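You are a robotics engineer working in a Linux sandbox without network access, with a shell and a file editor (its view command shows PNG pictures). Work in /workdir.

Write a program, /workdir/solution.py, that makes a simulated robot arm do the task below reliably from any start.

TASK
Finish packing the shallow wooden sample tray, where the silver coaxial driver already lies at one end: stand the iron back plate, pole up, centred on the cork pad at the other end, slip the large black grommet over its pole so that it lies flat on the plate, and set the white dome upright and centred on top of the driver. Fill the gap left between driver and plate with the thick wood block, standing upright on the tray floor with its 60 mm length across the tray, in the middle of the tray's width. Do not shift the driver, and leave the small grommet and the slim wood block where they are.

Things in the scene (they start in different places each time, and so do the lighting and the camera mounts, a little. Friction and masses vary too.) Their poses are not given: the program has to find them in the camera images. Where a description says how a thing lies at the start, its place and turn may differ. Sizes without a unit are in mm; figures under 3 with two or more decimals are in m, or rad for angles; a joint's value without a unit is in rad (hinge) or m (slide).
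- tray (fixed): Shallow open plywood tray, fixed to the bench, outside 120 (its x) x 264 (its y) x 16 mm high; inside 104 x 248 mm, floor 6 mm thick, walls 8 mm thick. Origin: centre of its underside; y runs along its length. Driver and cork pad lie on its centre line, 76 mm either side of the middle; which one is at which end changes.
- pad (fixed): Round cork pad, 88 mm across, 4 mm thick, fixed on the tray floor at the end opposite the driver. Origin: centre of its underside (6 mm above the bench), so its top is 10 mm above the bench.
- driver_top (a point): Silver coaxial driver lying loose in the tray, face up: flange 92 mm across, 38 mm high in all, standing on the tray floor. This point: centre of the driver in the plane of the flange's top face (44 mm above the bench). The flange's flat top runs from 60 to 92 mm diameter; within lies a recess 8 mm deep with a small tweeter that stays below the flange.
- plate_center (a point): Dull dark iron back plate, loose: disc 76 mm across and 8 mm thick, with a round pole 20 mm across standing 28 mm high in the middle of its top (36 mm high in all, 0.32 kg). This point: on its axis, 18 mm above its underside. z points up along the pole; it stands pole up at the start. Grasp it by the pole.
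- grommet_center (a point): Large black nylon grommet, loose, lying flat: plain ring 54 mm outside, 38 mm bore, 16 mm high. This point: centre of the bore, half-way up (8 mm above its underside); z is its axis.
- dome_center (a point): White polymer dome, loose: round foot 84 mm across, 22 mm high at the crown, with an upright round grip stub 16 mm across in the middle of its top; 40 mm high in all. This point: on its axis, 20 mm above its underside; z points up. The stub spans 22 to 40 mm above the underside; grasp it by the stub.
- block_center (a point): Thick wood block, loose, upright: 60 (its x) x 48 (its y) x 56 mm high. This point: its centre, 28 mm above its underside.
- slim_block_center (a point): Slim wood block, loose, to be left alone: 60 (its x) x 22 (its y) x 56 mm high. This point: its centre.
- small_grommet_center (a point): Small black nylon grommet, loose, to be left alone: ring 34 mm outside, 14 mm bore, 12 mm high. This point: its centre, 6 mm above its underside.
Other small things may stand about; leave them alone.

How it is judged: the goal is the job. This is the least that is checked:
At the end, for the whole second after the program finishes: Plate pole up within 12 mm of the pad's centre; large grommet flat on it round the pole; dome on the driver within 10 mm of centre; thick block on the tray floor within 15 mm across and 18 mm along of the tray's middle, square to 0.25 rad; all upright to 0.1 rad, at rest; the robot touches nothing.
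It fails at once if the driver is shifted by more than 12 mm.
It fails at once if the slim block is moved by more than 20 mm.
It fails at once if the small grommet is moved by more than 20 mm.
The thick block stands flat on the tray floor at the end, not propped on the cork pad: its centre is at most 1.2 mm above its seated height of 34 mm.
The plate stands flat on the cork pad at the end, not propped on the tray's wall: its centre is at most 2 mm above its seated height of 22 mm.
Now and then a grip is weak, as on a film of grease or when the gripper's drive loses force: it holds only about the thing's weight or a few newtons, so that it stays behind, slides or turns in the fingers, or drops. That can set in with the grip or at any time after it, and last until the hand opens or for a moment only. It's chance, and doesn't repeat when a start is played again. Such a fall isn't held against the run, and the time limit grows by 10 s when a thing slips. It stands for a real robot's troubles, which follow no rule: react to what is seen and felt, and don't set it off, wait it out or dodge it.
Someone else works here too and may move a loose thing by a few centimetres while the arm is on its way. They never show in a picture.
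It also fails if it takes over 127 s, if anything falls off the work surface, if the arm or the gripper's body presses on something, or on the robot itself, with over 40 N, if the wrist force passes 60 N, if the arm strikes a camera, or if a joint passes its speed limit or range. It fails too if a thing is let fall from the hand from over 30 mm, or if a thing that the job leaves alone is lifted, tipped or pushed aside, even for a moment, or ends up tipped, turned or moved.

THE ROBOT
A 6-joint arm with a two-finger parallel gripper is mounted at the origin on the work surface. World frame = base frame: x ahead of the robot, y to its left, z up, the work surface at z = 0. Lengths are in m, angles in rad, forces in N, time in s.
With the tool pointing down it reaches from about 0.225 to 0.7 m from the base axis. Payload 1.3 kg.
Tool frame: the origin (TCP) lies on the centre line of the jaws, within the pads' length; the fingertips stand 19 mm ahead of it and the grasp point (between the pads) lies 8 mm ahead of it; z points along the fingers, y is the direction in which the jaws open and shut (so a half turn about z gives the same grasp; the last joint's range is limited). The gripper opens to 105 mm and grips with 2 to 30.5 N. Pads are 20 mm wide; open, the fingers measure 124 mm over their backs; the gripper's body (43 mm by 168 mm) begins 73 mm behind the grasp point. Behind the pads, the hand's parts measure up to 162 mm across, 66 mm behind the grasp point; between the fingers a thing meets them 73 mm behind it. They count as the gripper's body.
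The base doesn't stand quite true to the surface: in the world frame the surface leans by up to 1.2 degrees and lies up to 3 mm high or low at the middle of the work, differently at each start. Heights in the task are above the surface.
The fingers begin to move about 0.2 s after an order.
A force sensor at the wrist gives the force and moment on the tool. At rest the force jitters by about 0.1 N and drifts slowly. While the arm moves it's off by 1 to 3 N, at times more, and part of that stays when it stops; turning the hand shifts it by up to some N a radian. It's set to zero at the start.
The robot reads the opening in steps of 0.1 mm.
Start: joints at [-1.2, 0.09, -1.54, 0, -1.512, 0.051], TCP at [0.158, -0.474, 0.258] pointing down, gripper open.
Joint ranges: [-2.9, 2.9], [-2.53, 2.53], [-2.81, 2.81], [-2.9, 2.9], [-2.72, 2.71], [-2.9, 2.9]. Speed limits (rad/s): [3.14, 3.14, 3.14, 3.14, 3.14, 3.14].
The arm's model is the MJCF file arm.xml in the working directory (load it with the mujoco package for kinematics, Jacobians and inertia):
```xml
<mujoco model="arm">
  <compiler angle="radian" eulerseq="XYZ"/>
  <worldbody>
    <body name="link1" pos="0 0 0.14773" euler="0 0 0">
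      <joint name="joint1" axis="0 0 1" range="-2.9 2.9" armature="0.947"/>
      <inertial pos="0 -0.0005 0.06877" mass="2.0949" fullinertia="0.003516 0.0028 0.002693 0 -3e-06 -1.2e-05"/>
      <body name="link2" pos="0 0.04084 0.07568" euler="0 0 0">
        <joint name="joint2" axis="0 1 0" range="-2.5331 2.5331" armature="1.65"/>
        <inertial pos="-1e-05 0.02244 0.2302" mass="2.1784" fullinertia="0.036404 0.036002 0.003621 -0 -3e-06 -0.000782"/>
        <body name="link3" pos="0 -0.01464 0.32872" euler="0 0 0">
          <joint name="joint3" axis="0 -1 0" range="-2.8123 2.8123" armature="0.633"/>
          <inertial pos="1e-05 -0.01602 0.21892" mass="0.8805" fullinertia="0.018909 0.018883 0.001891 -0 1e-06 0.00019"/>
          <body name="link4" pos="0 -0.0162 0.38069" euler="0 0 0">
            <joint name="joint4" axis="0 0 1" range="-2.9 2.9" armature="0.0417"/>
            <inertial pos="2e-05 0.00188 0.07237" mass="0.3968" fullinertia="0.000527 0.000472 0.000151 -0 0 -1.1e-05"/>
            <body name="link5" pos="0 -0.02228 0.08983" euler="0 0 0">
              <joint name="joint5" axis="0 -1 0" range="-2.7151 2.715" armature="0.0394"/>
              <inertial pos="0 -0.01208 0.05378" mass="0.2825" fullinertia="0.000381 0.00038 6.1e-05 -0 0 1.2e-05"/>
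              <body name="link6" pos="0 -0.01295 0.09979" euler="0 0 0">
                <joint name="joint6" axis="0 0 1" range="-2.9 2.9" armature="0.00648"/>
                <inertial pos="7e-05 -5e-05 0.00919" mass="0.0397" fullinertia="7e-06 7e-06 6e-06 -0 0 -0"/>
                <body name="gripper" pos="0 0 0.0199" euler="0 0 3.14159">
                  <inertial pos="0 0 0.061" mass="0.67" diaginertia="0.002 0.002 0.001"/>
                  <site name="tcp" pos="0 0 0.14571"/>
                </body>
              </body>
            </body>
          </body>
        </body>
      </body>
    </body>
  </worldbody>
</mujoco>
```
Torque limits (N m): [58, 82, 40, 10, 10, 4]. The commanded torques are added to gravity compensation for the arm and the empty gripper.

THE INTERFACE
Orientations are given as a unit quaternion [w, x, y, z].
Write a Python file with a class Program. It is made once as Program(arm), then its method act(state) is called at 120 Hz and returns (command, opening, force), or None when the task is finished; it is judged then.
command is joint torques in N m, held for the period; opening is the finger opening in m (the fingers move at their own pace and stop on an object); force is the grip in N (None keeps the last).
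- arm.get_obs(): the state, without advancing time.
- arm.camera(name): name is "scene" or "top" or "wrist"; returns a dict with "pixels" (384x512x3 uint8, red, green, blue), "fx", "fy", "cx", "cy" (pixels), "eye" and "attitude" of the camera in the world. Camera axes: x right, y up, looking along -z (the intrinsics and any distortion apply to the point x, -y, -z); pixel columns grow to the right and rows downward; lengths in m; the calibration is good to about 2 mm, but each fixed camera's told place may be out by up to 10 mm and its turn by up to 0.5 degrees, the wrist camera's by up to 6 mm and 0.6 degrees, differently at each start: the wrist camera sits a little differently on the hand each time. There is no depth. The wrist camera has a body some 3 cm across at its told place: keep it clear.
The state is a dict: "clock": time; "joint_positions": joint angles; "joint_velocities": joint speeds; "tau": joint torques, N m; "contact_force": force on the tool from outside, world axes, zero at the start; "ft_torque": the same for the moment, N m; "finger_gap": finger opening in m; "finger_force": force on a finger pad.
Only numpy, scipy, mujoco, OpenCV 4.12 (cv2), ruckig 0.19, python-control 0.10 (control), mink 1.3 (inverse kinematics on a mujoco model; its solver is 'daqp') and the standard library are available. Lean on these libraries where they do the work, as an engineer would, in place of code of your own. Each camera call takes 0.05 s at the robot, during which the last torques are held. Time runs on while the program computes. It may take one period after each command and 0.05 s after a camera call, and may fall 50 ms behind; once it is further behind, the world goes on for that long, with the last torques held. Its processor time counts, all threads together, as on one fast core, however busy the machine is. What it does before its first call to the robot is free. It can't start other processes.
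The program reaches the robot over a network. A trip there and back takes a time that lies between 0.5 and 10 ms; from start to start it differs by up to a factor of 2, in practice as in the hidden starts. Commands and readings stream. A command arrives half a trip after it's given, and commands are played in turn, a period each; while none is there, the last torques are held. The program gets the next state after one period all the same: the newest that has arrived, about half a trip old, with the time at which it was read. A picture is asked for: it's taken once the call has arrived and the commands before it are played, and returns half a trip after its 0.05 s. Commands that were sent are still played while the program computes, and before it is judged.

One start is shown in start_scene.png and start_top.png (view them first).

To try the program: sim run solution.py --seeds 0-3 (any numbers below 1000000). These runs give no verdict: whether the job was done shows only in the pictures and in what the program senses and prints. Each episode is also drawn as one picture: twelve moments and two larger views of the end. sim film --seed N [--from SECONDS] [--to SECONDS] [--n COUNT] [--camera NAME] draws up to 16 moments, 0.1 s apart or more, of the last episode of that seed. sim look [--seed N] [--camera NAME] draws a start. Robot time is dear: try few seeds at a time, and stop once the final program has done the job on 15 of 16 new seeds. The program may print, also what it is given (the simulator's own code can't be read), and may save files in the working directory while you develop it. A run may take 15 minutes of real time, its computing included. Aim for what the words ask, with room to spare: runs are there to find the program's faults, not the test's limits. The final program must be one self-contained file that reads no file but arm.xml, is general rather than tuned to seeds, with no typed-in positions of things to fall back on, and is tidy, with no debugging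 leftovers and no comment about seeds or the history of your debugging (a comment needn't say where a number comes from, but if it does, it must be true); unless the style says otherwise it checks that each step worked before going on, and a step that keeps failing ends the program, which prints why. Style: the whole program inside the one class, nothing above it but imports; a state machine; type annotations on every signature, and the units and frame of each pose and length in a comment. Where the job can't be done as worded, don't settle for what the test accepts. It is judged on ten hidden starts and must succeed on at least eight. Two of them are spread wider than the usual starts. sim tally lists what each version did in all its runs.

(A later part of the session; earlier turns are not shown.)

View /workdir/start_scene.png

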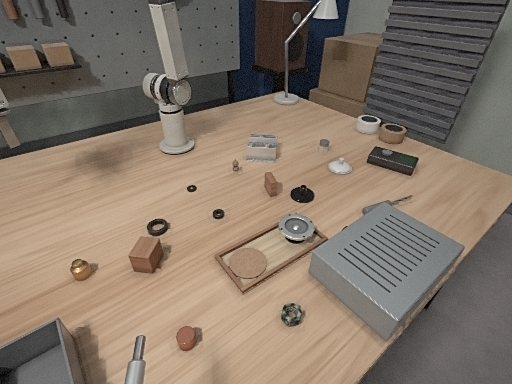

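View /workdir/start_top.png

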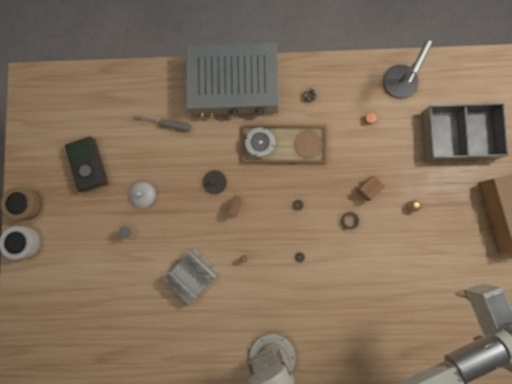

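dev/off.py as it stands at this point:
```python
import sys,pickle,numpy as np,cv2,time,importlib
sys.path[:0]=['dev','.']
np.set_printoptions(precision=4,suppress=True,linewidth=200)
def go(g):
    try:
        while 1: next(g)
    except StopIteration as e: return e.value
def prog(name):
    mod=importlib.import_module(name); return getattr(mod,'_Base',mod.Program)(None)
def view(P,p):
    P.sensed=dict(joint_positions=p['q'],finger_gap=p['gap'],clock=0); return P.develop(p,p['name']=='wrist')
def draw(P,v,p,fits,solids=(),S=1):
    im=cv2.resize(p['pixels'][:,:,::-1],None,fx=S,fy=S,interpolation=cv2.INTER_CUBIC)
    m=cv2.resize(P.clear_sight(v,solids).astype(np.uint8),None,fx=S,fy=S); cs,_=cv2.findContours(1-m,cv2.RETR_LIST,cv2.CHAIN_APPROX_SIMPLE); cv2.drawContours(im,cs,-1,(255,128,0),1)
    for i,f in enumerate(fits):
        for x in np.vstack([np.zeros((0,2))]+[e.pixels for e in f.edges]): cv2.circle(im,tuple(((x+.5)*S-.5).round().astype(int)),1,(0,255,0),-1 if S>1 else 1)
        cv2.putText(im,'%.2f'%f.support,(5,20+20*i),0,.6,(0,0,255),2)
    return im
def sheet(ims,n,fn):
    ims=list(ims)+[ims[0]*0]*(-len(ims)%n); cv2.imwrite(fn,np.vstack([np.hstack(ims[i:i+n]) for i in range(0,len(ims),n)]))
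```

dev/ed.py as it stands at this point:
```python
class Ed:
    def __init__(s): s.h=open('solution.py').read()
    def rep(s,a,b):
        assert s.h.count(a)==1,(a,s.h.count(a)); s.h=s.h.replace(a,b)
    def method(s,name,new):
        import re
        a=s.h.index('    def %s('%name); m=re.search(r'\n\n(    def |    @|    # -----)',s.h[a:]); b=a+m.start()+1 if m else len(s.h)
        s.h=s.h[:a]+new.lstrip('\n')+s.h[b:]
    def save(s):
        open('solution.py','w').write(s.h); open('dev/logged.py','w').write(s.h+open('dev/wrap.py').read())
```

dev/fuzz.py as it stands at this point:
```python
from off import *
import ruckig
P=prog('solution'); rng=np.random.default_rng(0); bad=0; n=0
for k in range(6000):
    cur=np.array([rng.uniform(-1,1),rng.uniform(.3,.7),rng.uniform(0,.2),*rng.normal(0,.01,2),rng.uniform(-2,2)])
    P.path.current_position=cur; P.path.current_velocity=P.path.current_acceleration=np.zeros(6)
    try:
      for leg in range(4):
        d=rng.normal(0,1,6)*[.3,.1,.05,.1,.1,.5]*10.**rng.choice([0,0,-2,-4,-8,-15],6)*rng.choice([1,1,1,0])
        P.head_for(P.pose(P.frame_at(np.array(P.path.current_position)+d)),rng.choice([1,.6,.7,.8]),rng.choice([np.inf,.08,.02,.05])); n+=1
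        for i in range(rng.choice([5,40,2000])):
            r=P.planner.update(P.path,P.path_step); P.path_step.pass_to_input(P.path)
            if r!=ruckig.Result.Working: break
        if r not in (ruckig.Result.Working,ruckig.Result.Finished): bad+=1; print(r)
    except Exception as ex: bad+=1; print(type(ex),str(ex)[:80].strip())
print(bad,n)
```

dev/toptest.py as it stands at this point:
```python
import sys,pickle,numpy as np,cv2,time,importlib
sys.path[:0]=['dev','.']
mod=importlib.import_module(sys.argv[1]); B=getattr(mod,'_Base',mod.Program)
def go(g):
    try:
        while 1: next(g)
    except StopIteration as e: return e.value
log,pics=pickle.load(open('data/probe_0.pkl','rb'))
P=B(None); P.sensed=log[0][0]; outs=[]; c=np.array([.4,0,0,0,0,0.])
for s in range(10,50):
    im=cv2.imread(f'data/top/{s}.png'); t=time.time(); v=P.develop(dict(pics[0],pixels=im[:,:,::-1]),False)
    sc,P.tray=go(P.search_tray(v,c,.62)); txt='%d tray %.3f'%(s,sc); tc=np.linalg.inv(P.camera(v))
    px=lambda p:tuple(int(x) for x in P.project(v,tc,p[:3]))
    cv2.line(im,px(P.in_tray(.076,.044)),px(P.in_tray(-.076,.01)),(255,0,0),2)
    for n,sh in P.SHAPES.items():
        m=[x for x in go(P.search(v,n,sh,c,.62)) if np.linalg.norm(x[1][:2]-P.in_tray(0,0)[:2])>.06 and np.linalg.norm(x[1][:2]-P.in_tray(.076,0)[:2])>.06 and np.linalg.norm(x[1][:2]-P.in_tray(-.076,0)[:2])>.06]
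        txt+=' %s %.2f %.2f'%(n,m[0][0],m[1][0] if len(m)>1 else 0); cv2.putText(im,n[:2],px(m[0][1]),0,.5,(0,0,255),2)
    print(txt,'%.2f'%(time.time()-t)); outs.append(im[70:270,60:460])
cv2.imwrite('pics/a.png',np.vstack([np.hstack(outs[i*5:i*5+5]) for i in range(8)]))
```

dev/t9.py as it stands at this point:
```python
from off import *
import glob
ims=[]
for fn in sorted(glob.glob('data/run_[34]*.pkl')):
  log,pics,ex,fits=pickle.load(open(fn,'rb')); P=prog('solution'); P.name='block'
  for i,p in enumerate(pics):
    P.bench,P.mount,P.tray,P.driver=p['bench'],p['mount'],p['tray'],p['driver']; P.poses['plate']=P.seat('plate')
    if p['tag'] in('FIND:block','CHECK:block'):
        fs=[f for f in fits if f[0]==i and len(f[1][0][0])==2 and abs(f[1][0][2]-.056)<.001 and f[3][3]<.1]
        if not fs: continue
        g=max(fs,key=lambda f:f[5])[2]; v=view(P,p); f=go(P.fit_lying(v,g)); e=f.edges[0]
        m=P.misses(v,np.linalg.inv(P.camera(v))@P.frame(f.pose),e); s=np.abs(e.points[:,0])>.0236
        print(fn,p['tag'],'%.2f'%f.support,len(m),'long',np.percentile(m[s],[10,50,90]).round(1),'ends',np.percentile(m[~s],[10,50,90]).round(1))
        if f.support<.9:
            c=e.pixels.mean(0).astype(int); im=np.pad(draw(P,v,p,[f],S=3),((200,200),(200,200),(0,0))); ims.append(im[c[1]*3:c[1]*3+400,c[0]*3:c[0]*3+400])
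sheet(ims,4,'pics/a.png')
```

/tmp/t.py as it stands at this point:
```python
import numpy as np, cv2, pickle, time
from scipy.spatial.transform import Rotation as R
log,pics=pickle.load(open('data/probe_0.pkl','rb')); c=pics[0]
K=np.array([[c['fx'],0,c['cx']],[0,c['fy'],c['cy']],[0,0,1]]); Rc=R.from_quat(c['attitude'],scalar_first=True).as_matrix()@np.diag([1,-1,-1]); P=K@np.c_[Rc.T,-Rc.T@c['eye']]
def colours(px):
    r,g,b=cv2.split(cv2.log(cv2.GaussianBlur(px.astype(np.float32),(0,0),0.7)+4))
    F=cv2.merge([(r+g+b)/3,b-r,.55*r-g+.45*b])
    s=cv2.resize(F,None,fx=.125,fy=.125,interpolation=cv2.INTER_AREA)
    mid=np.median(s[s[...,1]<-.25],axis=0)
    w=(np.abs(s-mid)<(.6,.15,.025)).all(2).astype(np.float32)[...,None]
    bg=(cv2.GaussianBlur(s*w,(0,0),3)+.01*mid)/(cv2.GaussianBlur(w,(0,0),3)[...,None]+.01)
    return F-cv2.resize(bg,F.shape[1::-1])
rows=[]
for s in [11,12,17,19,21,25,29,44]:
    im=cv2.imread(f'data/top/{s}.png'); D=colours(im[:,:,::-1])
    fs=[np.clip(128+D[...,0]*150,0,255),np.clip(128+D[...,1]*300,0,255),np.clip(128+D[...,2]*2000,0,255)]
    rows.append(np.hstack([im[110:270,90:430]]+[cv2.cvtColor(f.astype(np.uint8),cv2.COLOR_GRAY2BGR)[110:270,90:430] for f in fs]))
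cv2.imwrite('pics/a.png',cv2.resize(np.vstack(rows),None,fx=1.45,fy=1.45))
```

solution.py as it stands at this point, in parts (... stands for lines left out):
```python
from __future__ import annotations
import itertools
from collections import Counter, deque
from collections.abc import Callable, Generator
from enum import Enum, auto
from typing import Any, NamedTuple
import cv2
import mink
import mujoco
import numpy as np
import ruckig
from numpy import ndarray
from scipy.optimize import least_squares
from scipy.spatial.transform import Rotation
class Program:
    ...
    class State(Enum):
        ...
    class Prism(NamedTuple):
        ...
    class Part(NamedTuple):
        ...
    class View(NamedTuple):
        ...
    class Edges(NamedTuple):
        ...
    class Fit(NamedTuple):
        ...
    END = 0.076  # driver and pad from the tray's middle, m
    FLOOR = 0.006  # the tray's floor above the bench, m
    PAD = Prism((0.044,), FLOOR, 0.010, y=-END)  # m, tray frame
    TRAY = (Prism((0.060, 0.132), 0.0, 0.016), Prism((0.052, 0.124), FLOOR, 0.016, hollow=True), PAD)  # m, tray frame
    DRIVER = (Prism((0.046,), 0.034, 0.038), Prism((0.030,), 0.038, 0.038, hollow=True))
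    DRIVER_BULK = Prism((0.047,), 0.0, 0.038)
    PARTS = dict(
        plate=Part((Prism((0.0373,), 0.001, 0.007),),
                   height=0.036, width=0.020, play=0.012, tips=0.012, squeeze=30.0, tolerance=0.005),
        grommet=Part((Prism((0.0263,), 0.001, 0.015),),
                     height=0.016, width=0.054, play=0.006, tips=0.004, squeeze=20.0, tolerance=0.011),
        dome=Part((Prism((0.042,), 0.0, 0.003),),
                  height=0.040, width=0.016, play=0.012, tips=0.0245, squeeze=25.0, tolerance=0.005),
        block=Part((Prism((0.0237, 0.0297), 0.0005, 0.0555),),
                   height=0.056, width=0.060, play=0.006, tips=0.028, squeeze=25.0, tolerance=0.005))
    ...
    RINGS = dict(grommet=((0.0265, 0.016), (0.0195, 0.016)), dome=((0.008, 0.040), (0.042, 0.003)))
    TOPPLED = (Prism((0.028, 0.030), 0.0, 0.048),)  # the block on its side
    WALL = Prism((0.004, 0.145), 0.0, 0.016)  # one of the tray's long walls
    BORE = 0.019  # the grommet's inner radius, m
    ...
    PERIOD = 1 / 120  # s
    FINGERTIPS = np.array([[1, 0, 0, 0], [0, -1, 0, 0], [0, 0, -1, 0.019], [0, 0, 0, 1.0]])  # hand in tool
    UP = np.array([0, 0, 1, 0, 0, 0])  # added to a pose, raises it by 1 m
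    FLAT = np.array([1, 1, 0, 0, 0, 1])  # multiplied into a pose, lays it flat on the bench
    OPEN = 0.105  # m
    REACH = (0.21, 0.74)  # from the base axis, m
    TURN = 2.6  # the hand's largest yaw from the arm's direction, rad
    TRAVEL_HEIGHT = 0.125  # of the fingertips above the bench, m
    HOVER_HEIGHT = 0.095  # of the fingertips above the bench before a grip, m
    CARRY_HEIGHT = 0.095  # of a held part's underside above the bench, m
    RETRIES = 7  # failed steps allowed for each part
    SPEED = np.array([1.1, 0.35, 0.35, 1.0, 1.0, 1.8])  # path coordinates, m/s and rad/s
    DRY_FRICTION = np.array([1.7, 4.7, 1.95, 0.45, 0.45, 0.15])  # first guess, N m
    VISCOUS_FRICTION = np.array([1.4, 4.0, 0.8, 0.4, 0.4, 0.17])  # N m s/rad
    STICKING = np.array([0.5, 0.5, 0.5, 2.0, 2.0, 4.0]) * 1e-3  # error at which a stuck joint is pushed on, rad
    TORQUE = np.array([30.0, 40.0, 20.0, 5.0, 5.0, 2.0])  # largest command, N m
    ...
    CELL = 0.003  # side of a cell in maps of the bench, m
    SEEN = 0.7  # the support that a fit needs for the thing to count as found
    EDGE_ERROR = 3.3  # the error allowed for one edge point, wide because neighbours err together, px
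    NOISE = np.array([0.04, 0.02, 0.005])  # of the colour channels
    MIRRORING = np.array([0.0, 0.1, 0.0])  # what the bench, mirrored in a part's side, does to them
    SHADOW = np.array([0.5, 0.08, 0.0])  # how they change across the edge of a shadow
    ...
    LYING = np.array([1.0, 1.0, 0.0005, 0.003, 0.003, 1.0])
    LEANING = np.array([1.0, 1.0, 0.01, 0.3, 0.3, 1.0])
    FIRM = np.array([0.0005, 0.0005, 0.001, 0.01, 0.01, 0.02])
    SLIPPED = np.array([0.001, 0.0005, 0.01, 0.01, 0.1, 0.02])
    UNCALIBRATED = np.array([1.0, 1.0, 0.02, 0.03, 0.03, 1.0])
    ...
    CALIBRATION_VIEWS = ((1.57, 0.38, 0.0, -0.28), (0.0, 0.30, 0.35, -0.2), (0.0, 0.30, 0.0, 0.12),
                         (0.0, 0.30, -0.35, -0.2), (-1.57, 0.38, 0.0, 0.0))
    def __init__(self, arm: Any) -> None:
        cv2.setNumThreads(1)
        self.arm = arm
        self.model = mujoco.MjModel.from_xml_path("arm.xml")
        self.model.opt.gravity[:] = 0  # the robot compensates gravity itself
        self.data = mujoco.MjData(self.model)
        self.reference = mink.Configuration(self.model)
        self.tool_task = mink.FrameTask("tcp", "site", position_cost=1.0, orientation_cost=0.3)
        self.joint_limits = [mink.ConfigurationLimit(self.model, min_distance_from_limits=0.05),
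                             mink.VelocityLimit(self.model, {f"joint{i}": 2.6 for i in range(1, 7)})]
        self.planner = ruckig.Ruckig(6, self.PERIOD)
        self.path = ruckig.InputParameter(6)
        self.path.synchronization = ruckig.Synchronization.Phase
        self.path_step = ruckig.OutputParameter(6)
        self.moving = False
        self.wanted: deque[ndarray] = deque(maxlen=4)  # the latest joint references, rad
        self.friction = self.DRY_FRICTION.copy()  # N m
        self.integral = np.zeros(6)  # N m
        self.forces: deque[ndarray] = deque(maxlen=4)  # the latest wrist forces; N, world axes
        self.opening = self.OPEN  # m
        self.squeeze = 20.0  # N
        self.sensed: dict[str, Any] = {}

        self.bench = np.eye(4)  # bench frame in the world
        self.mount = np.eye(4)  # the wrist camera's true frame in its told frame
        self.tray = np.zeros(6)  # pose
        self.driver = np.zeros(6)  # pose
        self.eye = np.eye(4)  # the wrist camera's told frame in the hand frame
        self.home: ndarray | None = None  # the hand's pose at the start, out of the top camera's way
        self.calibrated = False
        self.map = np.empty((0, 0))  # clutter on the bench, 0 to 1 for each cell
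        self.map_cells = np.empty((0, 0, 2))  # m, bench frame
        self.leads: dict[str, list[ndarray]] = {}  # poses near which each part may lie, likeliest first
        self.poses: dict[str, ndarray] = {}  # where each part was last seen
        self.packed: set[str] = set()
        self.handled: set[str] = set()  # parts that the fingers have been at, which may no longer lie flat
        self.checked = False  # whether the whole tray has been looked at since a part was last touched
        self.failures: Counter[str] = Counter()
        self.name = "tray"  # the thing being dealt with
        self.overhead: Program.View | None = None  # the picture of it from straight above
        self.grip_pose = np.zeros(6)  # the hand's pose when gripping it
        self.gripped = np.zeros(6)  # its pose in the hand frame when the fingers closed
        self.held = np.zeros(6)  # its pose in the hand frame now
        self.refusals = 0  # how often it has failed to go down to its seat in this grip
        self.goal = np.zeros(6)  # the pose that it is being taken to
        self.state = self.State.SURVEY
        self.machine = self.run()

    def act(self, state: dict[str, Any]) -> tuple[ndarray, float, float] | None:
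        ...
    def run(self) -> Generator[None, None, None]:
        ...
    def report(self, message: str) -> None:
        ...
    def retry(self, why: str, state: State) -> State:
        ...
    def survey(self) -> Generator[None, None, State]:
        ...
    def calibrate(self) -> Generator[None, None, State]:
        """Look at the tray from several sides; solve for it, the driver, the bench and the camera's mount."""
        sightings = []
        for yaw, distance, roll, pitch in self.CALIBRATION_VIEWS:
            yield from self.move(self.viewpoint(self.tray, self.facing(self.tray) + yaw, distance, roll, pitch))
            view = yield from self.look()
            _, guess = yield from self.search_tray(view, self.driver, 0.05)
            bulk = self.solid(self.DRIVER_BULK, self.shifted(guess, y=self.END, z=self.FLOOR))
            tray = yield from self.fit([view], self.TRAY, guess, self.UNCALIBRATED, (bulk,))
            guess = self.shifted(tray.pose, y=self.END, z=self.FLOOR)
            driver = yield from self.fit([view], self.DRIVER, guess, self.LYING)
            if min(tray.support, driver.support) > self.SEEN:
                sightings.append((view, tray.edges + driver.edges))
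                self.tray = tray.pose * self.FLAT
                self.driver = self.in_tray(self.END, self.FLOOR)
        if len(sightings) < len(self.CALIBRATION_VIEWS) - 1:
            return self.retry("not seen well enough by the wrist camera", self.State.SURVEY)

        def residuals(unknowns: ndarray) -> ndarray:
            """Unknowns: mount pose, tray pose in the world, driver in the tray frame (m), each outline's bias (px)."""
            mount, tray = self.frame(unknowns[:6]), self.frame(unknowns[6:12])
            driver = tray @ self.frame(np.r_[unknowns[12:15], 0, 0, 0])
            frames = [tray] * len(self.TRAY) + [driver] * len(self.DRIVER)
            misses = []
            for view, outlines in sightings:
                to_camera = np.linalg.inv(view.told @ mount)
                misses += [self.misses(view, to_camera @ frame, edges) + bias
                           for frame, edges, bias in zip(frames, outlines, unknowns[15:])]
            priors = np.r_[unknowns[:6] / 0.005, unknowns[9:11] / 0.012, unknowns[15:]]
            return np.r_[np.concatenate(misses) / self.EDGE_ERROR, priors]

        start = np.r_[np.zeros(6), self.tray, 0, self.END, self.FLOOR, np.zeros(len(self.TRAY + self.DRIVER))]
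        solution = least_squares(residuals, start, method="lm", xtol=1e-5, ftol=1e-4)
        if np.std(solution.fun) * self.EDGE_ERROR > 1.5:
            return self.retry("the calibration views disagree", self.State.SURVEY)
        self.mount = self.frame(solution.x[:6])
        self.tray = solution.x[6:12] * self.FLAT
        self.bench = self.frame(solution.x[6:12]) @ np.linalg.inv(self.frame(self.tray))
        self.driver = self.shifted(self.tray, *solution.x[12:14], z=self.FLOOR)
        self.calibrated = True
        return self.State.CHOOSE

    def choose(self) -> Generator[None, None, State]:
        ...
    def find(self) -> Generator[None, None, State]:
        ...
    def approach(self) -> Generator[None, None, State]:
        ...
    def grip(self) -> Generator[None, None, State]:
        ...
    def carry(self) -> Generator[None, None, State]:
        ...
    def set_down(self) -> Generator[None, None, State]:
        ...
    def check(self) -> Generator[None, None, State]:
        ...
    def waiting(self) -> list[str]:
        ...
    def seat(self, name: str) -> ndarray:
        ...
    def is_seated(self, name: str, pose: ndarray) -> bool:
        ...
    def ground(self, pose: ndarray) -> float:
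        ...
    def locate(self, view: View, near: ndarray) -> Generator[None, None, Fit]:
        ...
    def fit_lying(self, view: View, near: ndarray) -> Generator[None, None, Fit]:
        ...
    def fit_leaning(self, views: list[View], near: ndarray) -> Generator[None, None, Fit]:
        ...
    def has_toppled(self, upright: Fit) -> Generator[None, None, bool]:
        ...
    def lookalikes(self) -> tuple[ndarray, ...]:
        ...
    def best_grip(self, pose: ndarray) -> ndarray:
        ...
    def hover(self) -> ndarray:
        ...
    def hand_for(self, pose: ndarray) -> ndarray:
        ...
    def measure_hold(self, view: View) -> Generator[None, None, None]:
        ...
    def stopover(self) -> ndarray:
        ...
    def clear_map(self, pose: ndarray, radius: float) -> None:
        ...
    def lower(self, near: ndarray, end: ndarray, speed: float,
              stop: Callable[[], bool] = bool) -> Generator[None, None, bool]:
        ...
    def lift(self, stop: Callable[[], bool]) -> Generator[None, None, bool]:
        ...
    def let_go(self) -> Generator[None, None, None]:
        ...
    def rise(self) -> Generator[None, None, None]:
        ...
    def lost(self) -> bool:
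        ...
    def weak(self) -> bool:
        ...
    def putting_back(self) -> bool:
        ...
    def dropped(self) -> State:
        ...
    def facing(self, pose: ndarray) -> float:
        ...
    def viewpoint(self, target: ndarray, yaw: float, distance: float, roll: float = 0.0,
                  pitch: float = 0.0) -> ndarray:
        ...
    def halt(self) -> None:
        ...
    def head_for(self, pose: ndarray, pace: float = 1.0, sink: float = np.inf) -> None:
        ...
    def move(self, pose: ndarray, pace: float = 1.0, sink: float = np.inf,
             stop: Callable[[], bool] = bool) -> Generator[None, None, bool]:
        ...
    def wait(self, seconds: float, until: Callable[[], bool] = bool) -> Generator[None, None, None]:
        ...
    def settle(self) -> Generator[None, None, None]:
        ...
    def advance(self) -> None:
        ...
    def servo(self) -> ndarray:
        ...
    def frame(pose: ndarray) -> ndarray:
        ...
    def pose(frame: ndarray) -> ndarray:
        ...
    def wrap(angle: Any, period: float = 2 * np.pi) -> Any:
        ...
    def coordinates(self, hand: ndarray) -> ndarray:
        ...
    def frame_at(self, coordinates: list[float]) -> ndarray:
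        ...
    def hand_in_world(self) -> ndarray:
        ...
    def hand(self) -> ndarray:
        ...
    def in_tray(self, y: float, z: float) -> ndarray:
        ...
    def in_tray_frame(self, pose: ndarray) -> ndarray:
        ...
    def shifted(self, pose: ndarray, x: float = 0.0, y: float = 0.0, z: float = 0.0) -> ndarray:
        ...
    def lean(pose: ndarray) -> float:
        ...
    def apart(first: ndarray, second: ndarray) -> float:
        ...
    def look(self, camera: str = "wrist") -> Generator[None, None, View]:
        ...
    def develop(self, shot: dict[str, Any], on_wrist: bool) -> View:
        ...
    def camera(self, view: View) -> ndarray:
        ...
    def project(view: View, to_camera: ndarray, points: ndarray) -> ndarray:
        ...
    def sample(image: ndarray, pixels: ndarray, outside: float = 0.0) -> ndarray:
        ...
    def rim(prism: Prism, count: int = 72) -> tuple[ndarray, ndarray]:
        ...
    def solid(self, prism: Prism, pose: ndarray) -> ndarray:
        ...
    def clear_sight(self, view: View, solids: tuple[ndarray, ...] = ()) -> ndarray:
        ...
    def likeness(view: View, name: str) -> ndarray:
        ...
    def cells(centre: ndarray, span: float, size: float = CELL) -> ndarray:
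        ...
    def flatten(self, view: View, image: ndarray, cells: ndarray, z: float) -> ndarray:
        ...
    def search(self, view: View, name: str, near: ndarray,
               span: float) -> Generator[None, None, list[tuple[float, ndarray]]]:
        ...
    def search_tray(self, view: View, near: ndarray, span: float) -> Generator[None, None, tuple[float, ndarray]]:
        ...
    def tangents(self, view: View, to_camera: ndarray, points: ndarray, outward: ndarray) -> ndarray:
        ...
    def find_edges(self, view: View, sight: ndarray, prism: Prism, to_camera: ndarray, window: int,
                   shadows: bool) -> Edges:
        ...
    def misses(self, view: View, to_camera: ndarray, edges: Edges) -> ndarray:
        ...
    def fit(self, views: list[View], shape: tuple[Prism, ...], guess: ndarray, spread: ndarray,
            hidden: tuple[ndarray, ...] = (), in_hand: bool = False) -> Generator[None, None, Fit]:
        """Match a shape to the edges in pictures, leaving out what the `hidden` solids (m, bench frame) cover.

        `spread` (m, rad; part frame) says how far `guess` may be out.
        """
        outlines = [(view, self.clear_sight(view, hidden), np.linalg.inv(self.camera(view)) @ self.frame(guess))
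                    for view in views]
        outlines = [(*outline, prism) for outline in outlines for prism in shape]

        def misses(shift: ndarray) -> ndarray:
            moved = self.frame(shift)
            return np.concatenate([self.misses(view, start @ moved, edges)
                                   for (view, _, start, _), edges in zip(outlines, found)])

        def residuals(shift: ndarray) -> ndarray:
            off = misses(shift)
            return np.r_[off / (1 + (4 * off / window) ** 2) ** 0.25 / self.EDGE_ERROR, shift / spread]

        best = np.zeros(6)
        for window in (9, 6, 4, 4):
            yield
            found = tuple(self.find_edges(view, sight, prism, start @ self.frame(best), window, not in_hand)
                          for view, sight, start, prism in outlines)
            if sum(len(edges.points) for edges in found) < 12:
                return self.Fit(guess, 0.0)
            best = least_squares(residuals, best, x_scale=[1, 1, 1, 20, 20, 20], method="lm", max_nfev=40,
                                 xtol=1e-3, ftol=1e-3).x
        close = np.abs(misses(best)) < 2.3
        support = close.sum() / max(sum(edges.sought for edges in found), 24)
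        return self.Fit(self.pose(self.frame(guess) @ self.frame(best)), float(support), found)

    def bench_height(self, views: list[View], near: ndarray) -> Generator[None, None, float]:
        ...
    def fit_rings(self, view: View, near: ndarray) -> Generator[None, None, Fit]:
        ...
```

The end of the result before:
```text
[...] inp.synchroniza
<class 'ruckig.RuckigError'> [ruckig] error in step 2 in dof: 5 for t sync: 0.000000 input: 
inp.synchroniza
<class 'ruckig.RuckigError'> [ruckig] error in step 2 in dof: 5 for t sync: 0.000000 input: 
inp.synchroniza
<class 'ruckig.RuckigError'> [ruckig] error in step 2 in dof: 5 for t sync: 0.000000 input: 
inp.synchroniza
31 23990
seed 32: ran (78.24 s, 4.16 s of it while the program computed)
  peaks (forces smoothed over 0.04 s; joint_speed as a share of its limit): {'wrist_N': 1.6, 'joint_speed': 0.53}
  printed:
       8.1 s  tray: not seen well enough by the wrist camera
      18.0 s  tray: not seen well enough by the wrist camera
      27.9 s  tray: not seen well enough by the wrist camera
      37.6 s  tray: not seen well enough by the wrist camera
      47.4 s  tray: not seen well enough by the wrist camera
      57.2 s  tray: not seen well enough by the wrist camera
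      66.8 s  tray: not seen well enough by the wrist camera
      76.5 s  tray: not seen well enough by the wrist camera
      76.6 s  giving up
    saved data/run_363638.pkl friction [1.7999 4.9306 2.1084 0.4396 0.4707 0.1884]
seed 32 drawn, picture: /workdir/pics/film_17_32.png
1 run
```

```bash
cd /workdir; python - <<'E'
import sys; sys.path.insert(0,'dev')
from off import *
log,pics,ex,fits=pickle.load(open('data/run_363638.pkl','rb')); P=prog('solution'); ims=[]
for i,p in enumerate(pics[:13]):
    if not p['tag'].startswith('CAL'): continue
    v=view(P,p); fs=[f for f in fits if f[0]==i]; print(p['tray'],[(f[2][[0,1,5]],f[4],round(f[5],2)) for f in fs[:1]],fs[1][5])
    if i<7:
        ims.append(draw(P,v,p,[P.Fit(f[4],f[5],(P.Edges(None,f[6],None,0),)) for f in fs])); ims.append(cv2.cvtColor(np.clip(128+v.relief[...,2]*2000,0,255).astype(np.uint8),cv2.COLOR_GRAY2BGR))
sheet(ims,4,'pics/a.png')
E
```

View /workdir/pics/a.png

```text
[0.649  0.0308 0.     0.     0.     3.0631] [(array([0.6479, 0.0156, 3.0369]), array([ 0.6487,  0.0156,  0.0062, -0.004 ,  0.0045,  3.0458]), 0.64)] 1.0
[0.649  0.0308 0.     0.     0.     3.0631] [(array([0.649 , 0.0158, 3.0631]), array([ 0.6507,  0.0156,  0.0064, -0.0056,  0.0027,  3.0457]), 0.69)] 0.9930555555555556
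[0.649  0.0308 0.     0.     0.     3.0631] [(array([0.649 , 0.0158, 3.0631]), array([ 0.652 ,  0.0157,  0.0057, -0.0189,  0.0081,  3.0364]), 0.92)] 1.0
[ 0.652   0.0157  0.     -0.      0.      3.0364] [(array([0.6499, 0.0129, 3.0631]), array([ 0.6516,  0.0172,  0.006 , -0.0143,  0.0009,  3.0435]), 0.97)] 1.0
[ 0.6516  0.0172  0.     -0.      0.      3.0435] [(array([0.6521, 0.0142, 3.0369]), array([ 0.6518,  0.0138,  0.0055, -0.0051,  0.003 ,  3.0451]), 0.62)] 1.0
[0.649  0.0308 0.     0.     0.     3.0631] [(array([0.6479, 0.0156, 3.0369]), array([ 0.6488,  0.0156,  0.0062, -0.0051,  0.0025,  3.0456]), 0.64)] 1.0
[0.649  0.0308 0.     0.     0.     3.0631] [(array([0.649 , 0.0158, 3.0631]), array([ 0.6507,  0.0155,  0.0063, -0.005 ,  0.0015,  3.0454]), 0.65)] 0.9930555555555556
[0.649  0.0308 0.     0.     0.     3.0631] [(array([0.649 , 0.0158, 3.0631]), array([ 0.6519,  0.0156,  0.0059, -0.0206,  0.0102,  3.0357]), 0.93)] 1.0
[ 0.6519  0.0156  0.     -0.      0.      3.0357] [(array([0.6499, 0.0127, 3.0631]), array([ 0.6516,  0.0172,  0.0059, -0.0135,  0.0014,  3.0437]), 0.96)] 0.9930555555555556
[ 0.6516  0.0172  0.     -0.      0.      3.0437] [(array([0.6521, 0.0142, 3.0369]), array([ 0.6517,  0.0137,  0.0053, -0.0086,  0.0009,  3.0442]), 0.71)] 1.0
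```

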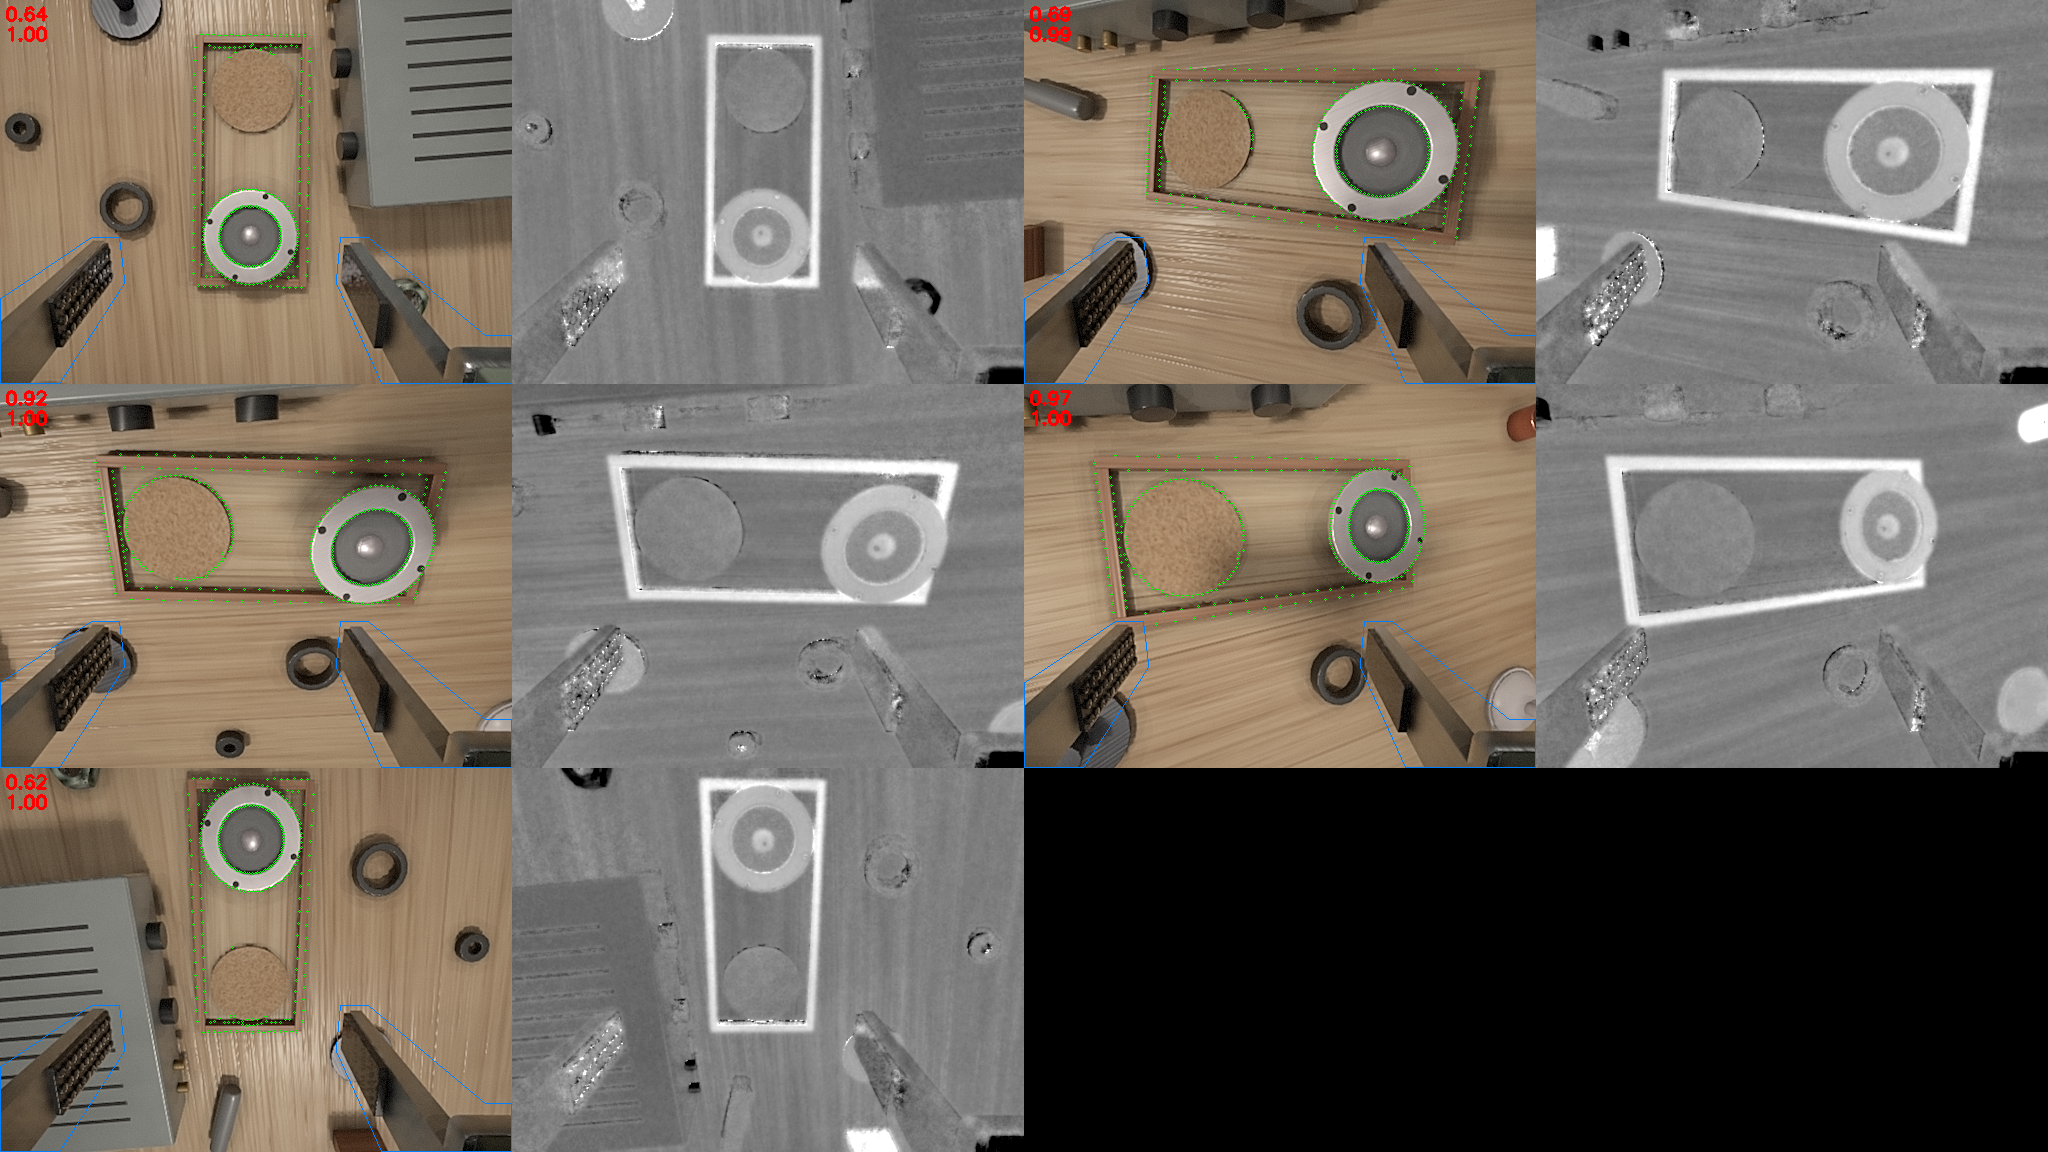

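```bash
cd /workdir; cat > /tmp/p.py <<'E'
import sys,re; sys.path.insert(0,'dev')
from ed import Ed
e=Ed()
e.rep('''            if min(tray.support, driver.support) > self.SEEN:
''','''            if tray.support > 0.4 and driver.support > self.SEEN:  # pad or walls may blend in with the wood
''')
e.rep('''        close = np.abs(misses(best)) < 2.3
        support = close.sum() / max(sum(edges.sought for edges in found), 24)
        return self.Fit(self.pose(self.frame(guess) @ self.frame(best)), float(support), found)
''','''        close = np.abs(misses(best)) < 2.3  # px
        support = close.sum() / max(sum(edges.sought for edges in found), 24)
        sound = []  # the edges that agree with the fit, of the outlines that mostly do
        for edges, keep in zip(found, np.split(close, np.cumsum([len(edges.points) for edges in found]))):
            keep = keep & (keep.sum() > self.SEEN * edges.sought)
            sound.append(self.Edges(edges.points[keep], edges.pixels[keep], edges.normals[keep], edges.sought))
        return self.Fit(self.pose(self.frame(guess) @ self.frame(best)), float(support), tuple(sound))
''')
e.rep("        self.path_step = ruckig","        self.path.minimum_duration = 0.05  # s; the planner can't time a move of next to no length\n        self.path_step = ruckig")
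e.save()
E
python /tmp/p.py; sed -n 565,567p solution.py;  python dev/fuzz.py | grep -v '^inp' | sort | uniq -c | tail
cat > dev/t12.py <<'E'
from off import *
import glob
for fn in sorted(glob.glob('data/run_[34]*.pkl')):
  log,pics,ex,fits=pickle.load(open(fn,'rb')); P=prog('solution')
  it=iter(pics[2:7]); P.eye=np.eye(4); P.tray,P.driver=pics[2]['tray'],pics[2]['driver']
  def look(*a):
      yield; return view(P,next(it))
  def move(*a):
      yield
  P.look,P.move=look,move; print(fn,go(P.calibrate()),(P.pose(P.bench)*1e3)[3:5].round(1),(P.pose(P.mount)*1e3).round(1),'was',(P.pose(pics[-1]['mount'])*1e3)[:3].round(1),(P.in_tray_frame(P.driver)*1e3).round(1))
E
python dev/t12.py
seq 50 169 | xargs -P 1 -I{} sh -c 'f=$(sim look --seed {} --camera top | awk "{print \$2}"); mv $f data/top/{}.png'
cat > dev/toptest.py <<'E'
from off import *
log,pics=pickle.load(open('data/probe_0.pkl','rb'))
P=prog('solution'); P.sensed=log[0][0]; P.REACH=(.21,.78); c=np.array([.4,0,0,0,0,0.]); R=[]
for s in range(10,170):
    im=cv2.imread(f'data/top/{s}.png'); v=P.develop(dict(pics[0],pixels=im[:,:,::-1]),False)
    sc,P.tray=go(P.search_tray(v,c,.62)); row=dict(tray=(sc,0)); tc=np.linalg.inv(P.camera(v))
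    px=lambda p:tuple(int(x) for x in P.project(v,tc,p[:3]))
    for n in P.PARTS:
        m=[x for x in go(P.search(v,n,c,.62)) if all(P.apart(x[1],P.in_tray(y,0))>.04 for y in(.076,-.076))]+[(0,c)]
        row[n]=(m[0][0],m[1][0]); cv2.putText(im,n[:2],px(m[0][1]),0,.5,(0,0,255),1)
        if n=='block': x,y=px(m[0][1]+P.UP*.028); row['red']=(float(v.relief[y-3:y+4,x-3:x+4,2].mean()),0)
    cv2.line(im,px(P.in_tray(.076,.044)),px(P.in_tray(-.076,.01)),(255,0,0),1); cv2.putText(im,str(s),(70,90),0,.6,(255,255,255),2)
    R.append((s,row,im[70:270,60:460]))
out=[]
for n in R[0][1]:
    w=sorted(R,key=lambda r:r[1][n][0]-r[1][n][1])[:5]; print(n,[(r[0],np.round(r[1][n],3).tolist()) for r in w]); out+=[r[2] for r in w]
sheet(out,5,'pics/a.png')
E
python dev/toptest.py
```

View /workdir/pics/a.png

```text
        part = self.PARTS[self.name]
        return self.shifted(self.grip_pose, z=max(self.HOVER_HEIGHT - self.grip_pose[2], part.height - part.tips + 0.025))

      1 0 24000
data/run_331259.pkl State.CHOOSE [ 8.9 -9.5] [ 2.2  0.2  1.5  4.  -2.2  1.4] was [2.  0.4 1.4] [ 1.6 75.6]
data/run_349713.pkl State.CHOOSE [  3.9 -17.2] [-0.3  0.2  2.2  1.4  3.2  0.5] was [-0.3  0.3  2.4] [-1.  76.1]
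data/run_357472.pkl State.CHOOSE [12.3  0.7] [-0.8 -3.3 -2.5  0.3 -3.  -1.2] was [-0.4 -3.5 -1.8] [ 0.1 76.1]
data/run_359404.pkl State.CHOOSE [13.2 -3.4] [-1.   5.  -0.9 -0.9 -2.  -0.5] was [-1.1  5.2 -0.9] [-1.9 75.3]
data/run_363389.pkl State.CHOOSE [-5.4  9.9] [ 0.2  3.2 -3.7  2.6  0.9  1.4] was [ 0.3  3.3 -3.7] [-1.1 75.8]
data/run_363638.pkl State.CHOOSE [ 3.6 -8.5] [-0.1  0.4  2.7  0.1  4.7 -1.1] was [0. 0. 0.] [ 0.  75.6]
data/run_367438.pkl State.CHOOSE [ 2.7 10.2] [ 4.6 -1.8  0.2  2.  -0.1  1. ] was [ 4.8 -1.9  0.4] [ 0.  75.9]
data/run_378631.pkl State.CHOOSE [-2.3  7.9] [-2.  -0.2  1.3 -5.1 -2.2  0.4] was [-2.  -0.3  1.3] [-0.  75.8]
data/run_389472.pkl State.CHOOSE [-7.9  6.2] [ 1.7 -1.1  1.2  1.5 -2.1 -0.5] was [ 1.9 -1.   1.2] [-0.6 75.1]
data/run_401955.pkl State.CHOOSE [7.3 9.4] [-1.6 -0.5  4.   2.7  1.5  0.1] was [-1.5 -0.8  3.8] [ 0.1 75.9]
data/run_403105.pkl State.CHOOSE [9.7 7. ] [ 4.  -1.7 -3.9  0.6  2.5  1.5] was [ 3.7 -1.6 -4.3] [-0.  75.9]
tray [(13, [0.071, 0.0]), (135, [0.072, 0.0]), (90, [0.073, 0.0]), (156, [0.075, 0.0]), (151, [0.075, 0.0])]
plate [(74, [0.461, 0.451]), (58, [0.797, 0.666]), (163, [0.612, 0.459]), (97, [0.838, 0.626]), (133, [0.859, 0.61])]
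grommet [(156, [0.765, 0.565]), (128, [0.768, 0.528]), (142, [0.708, 0.428]), (59, [0.69, 0.398]), (13, [0.737, 0.443])]
dome [(71, [0.931, 0.738]), (74, [0.928, 0.734]), (132, [0.933, 0.736]), (11, [0.905, 0.658]), (147, [0.938, 0.689])]
block [(68, [0.844, 0.693]), (84, [0.889, 0.724]), (69, [0.879, 0.712]), (33, [0.904, 0.734]), (44, [0.887, 0.716])]
red [(143, [0.023, 0.0]), (25, [0.024, 0.0]), (105, [0.028, 0.0]), (81, [0.029, 0.0]), (106, [0.029, 0.0])]
```

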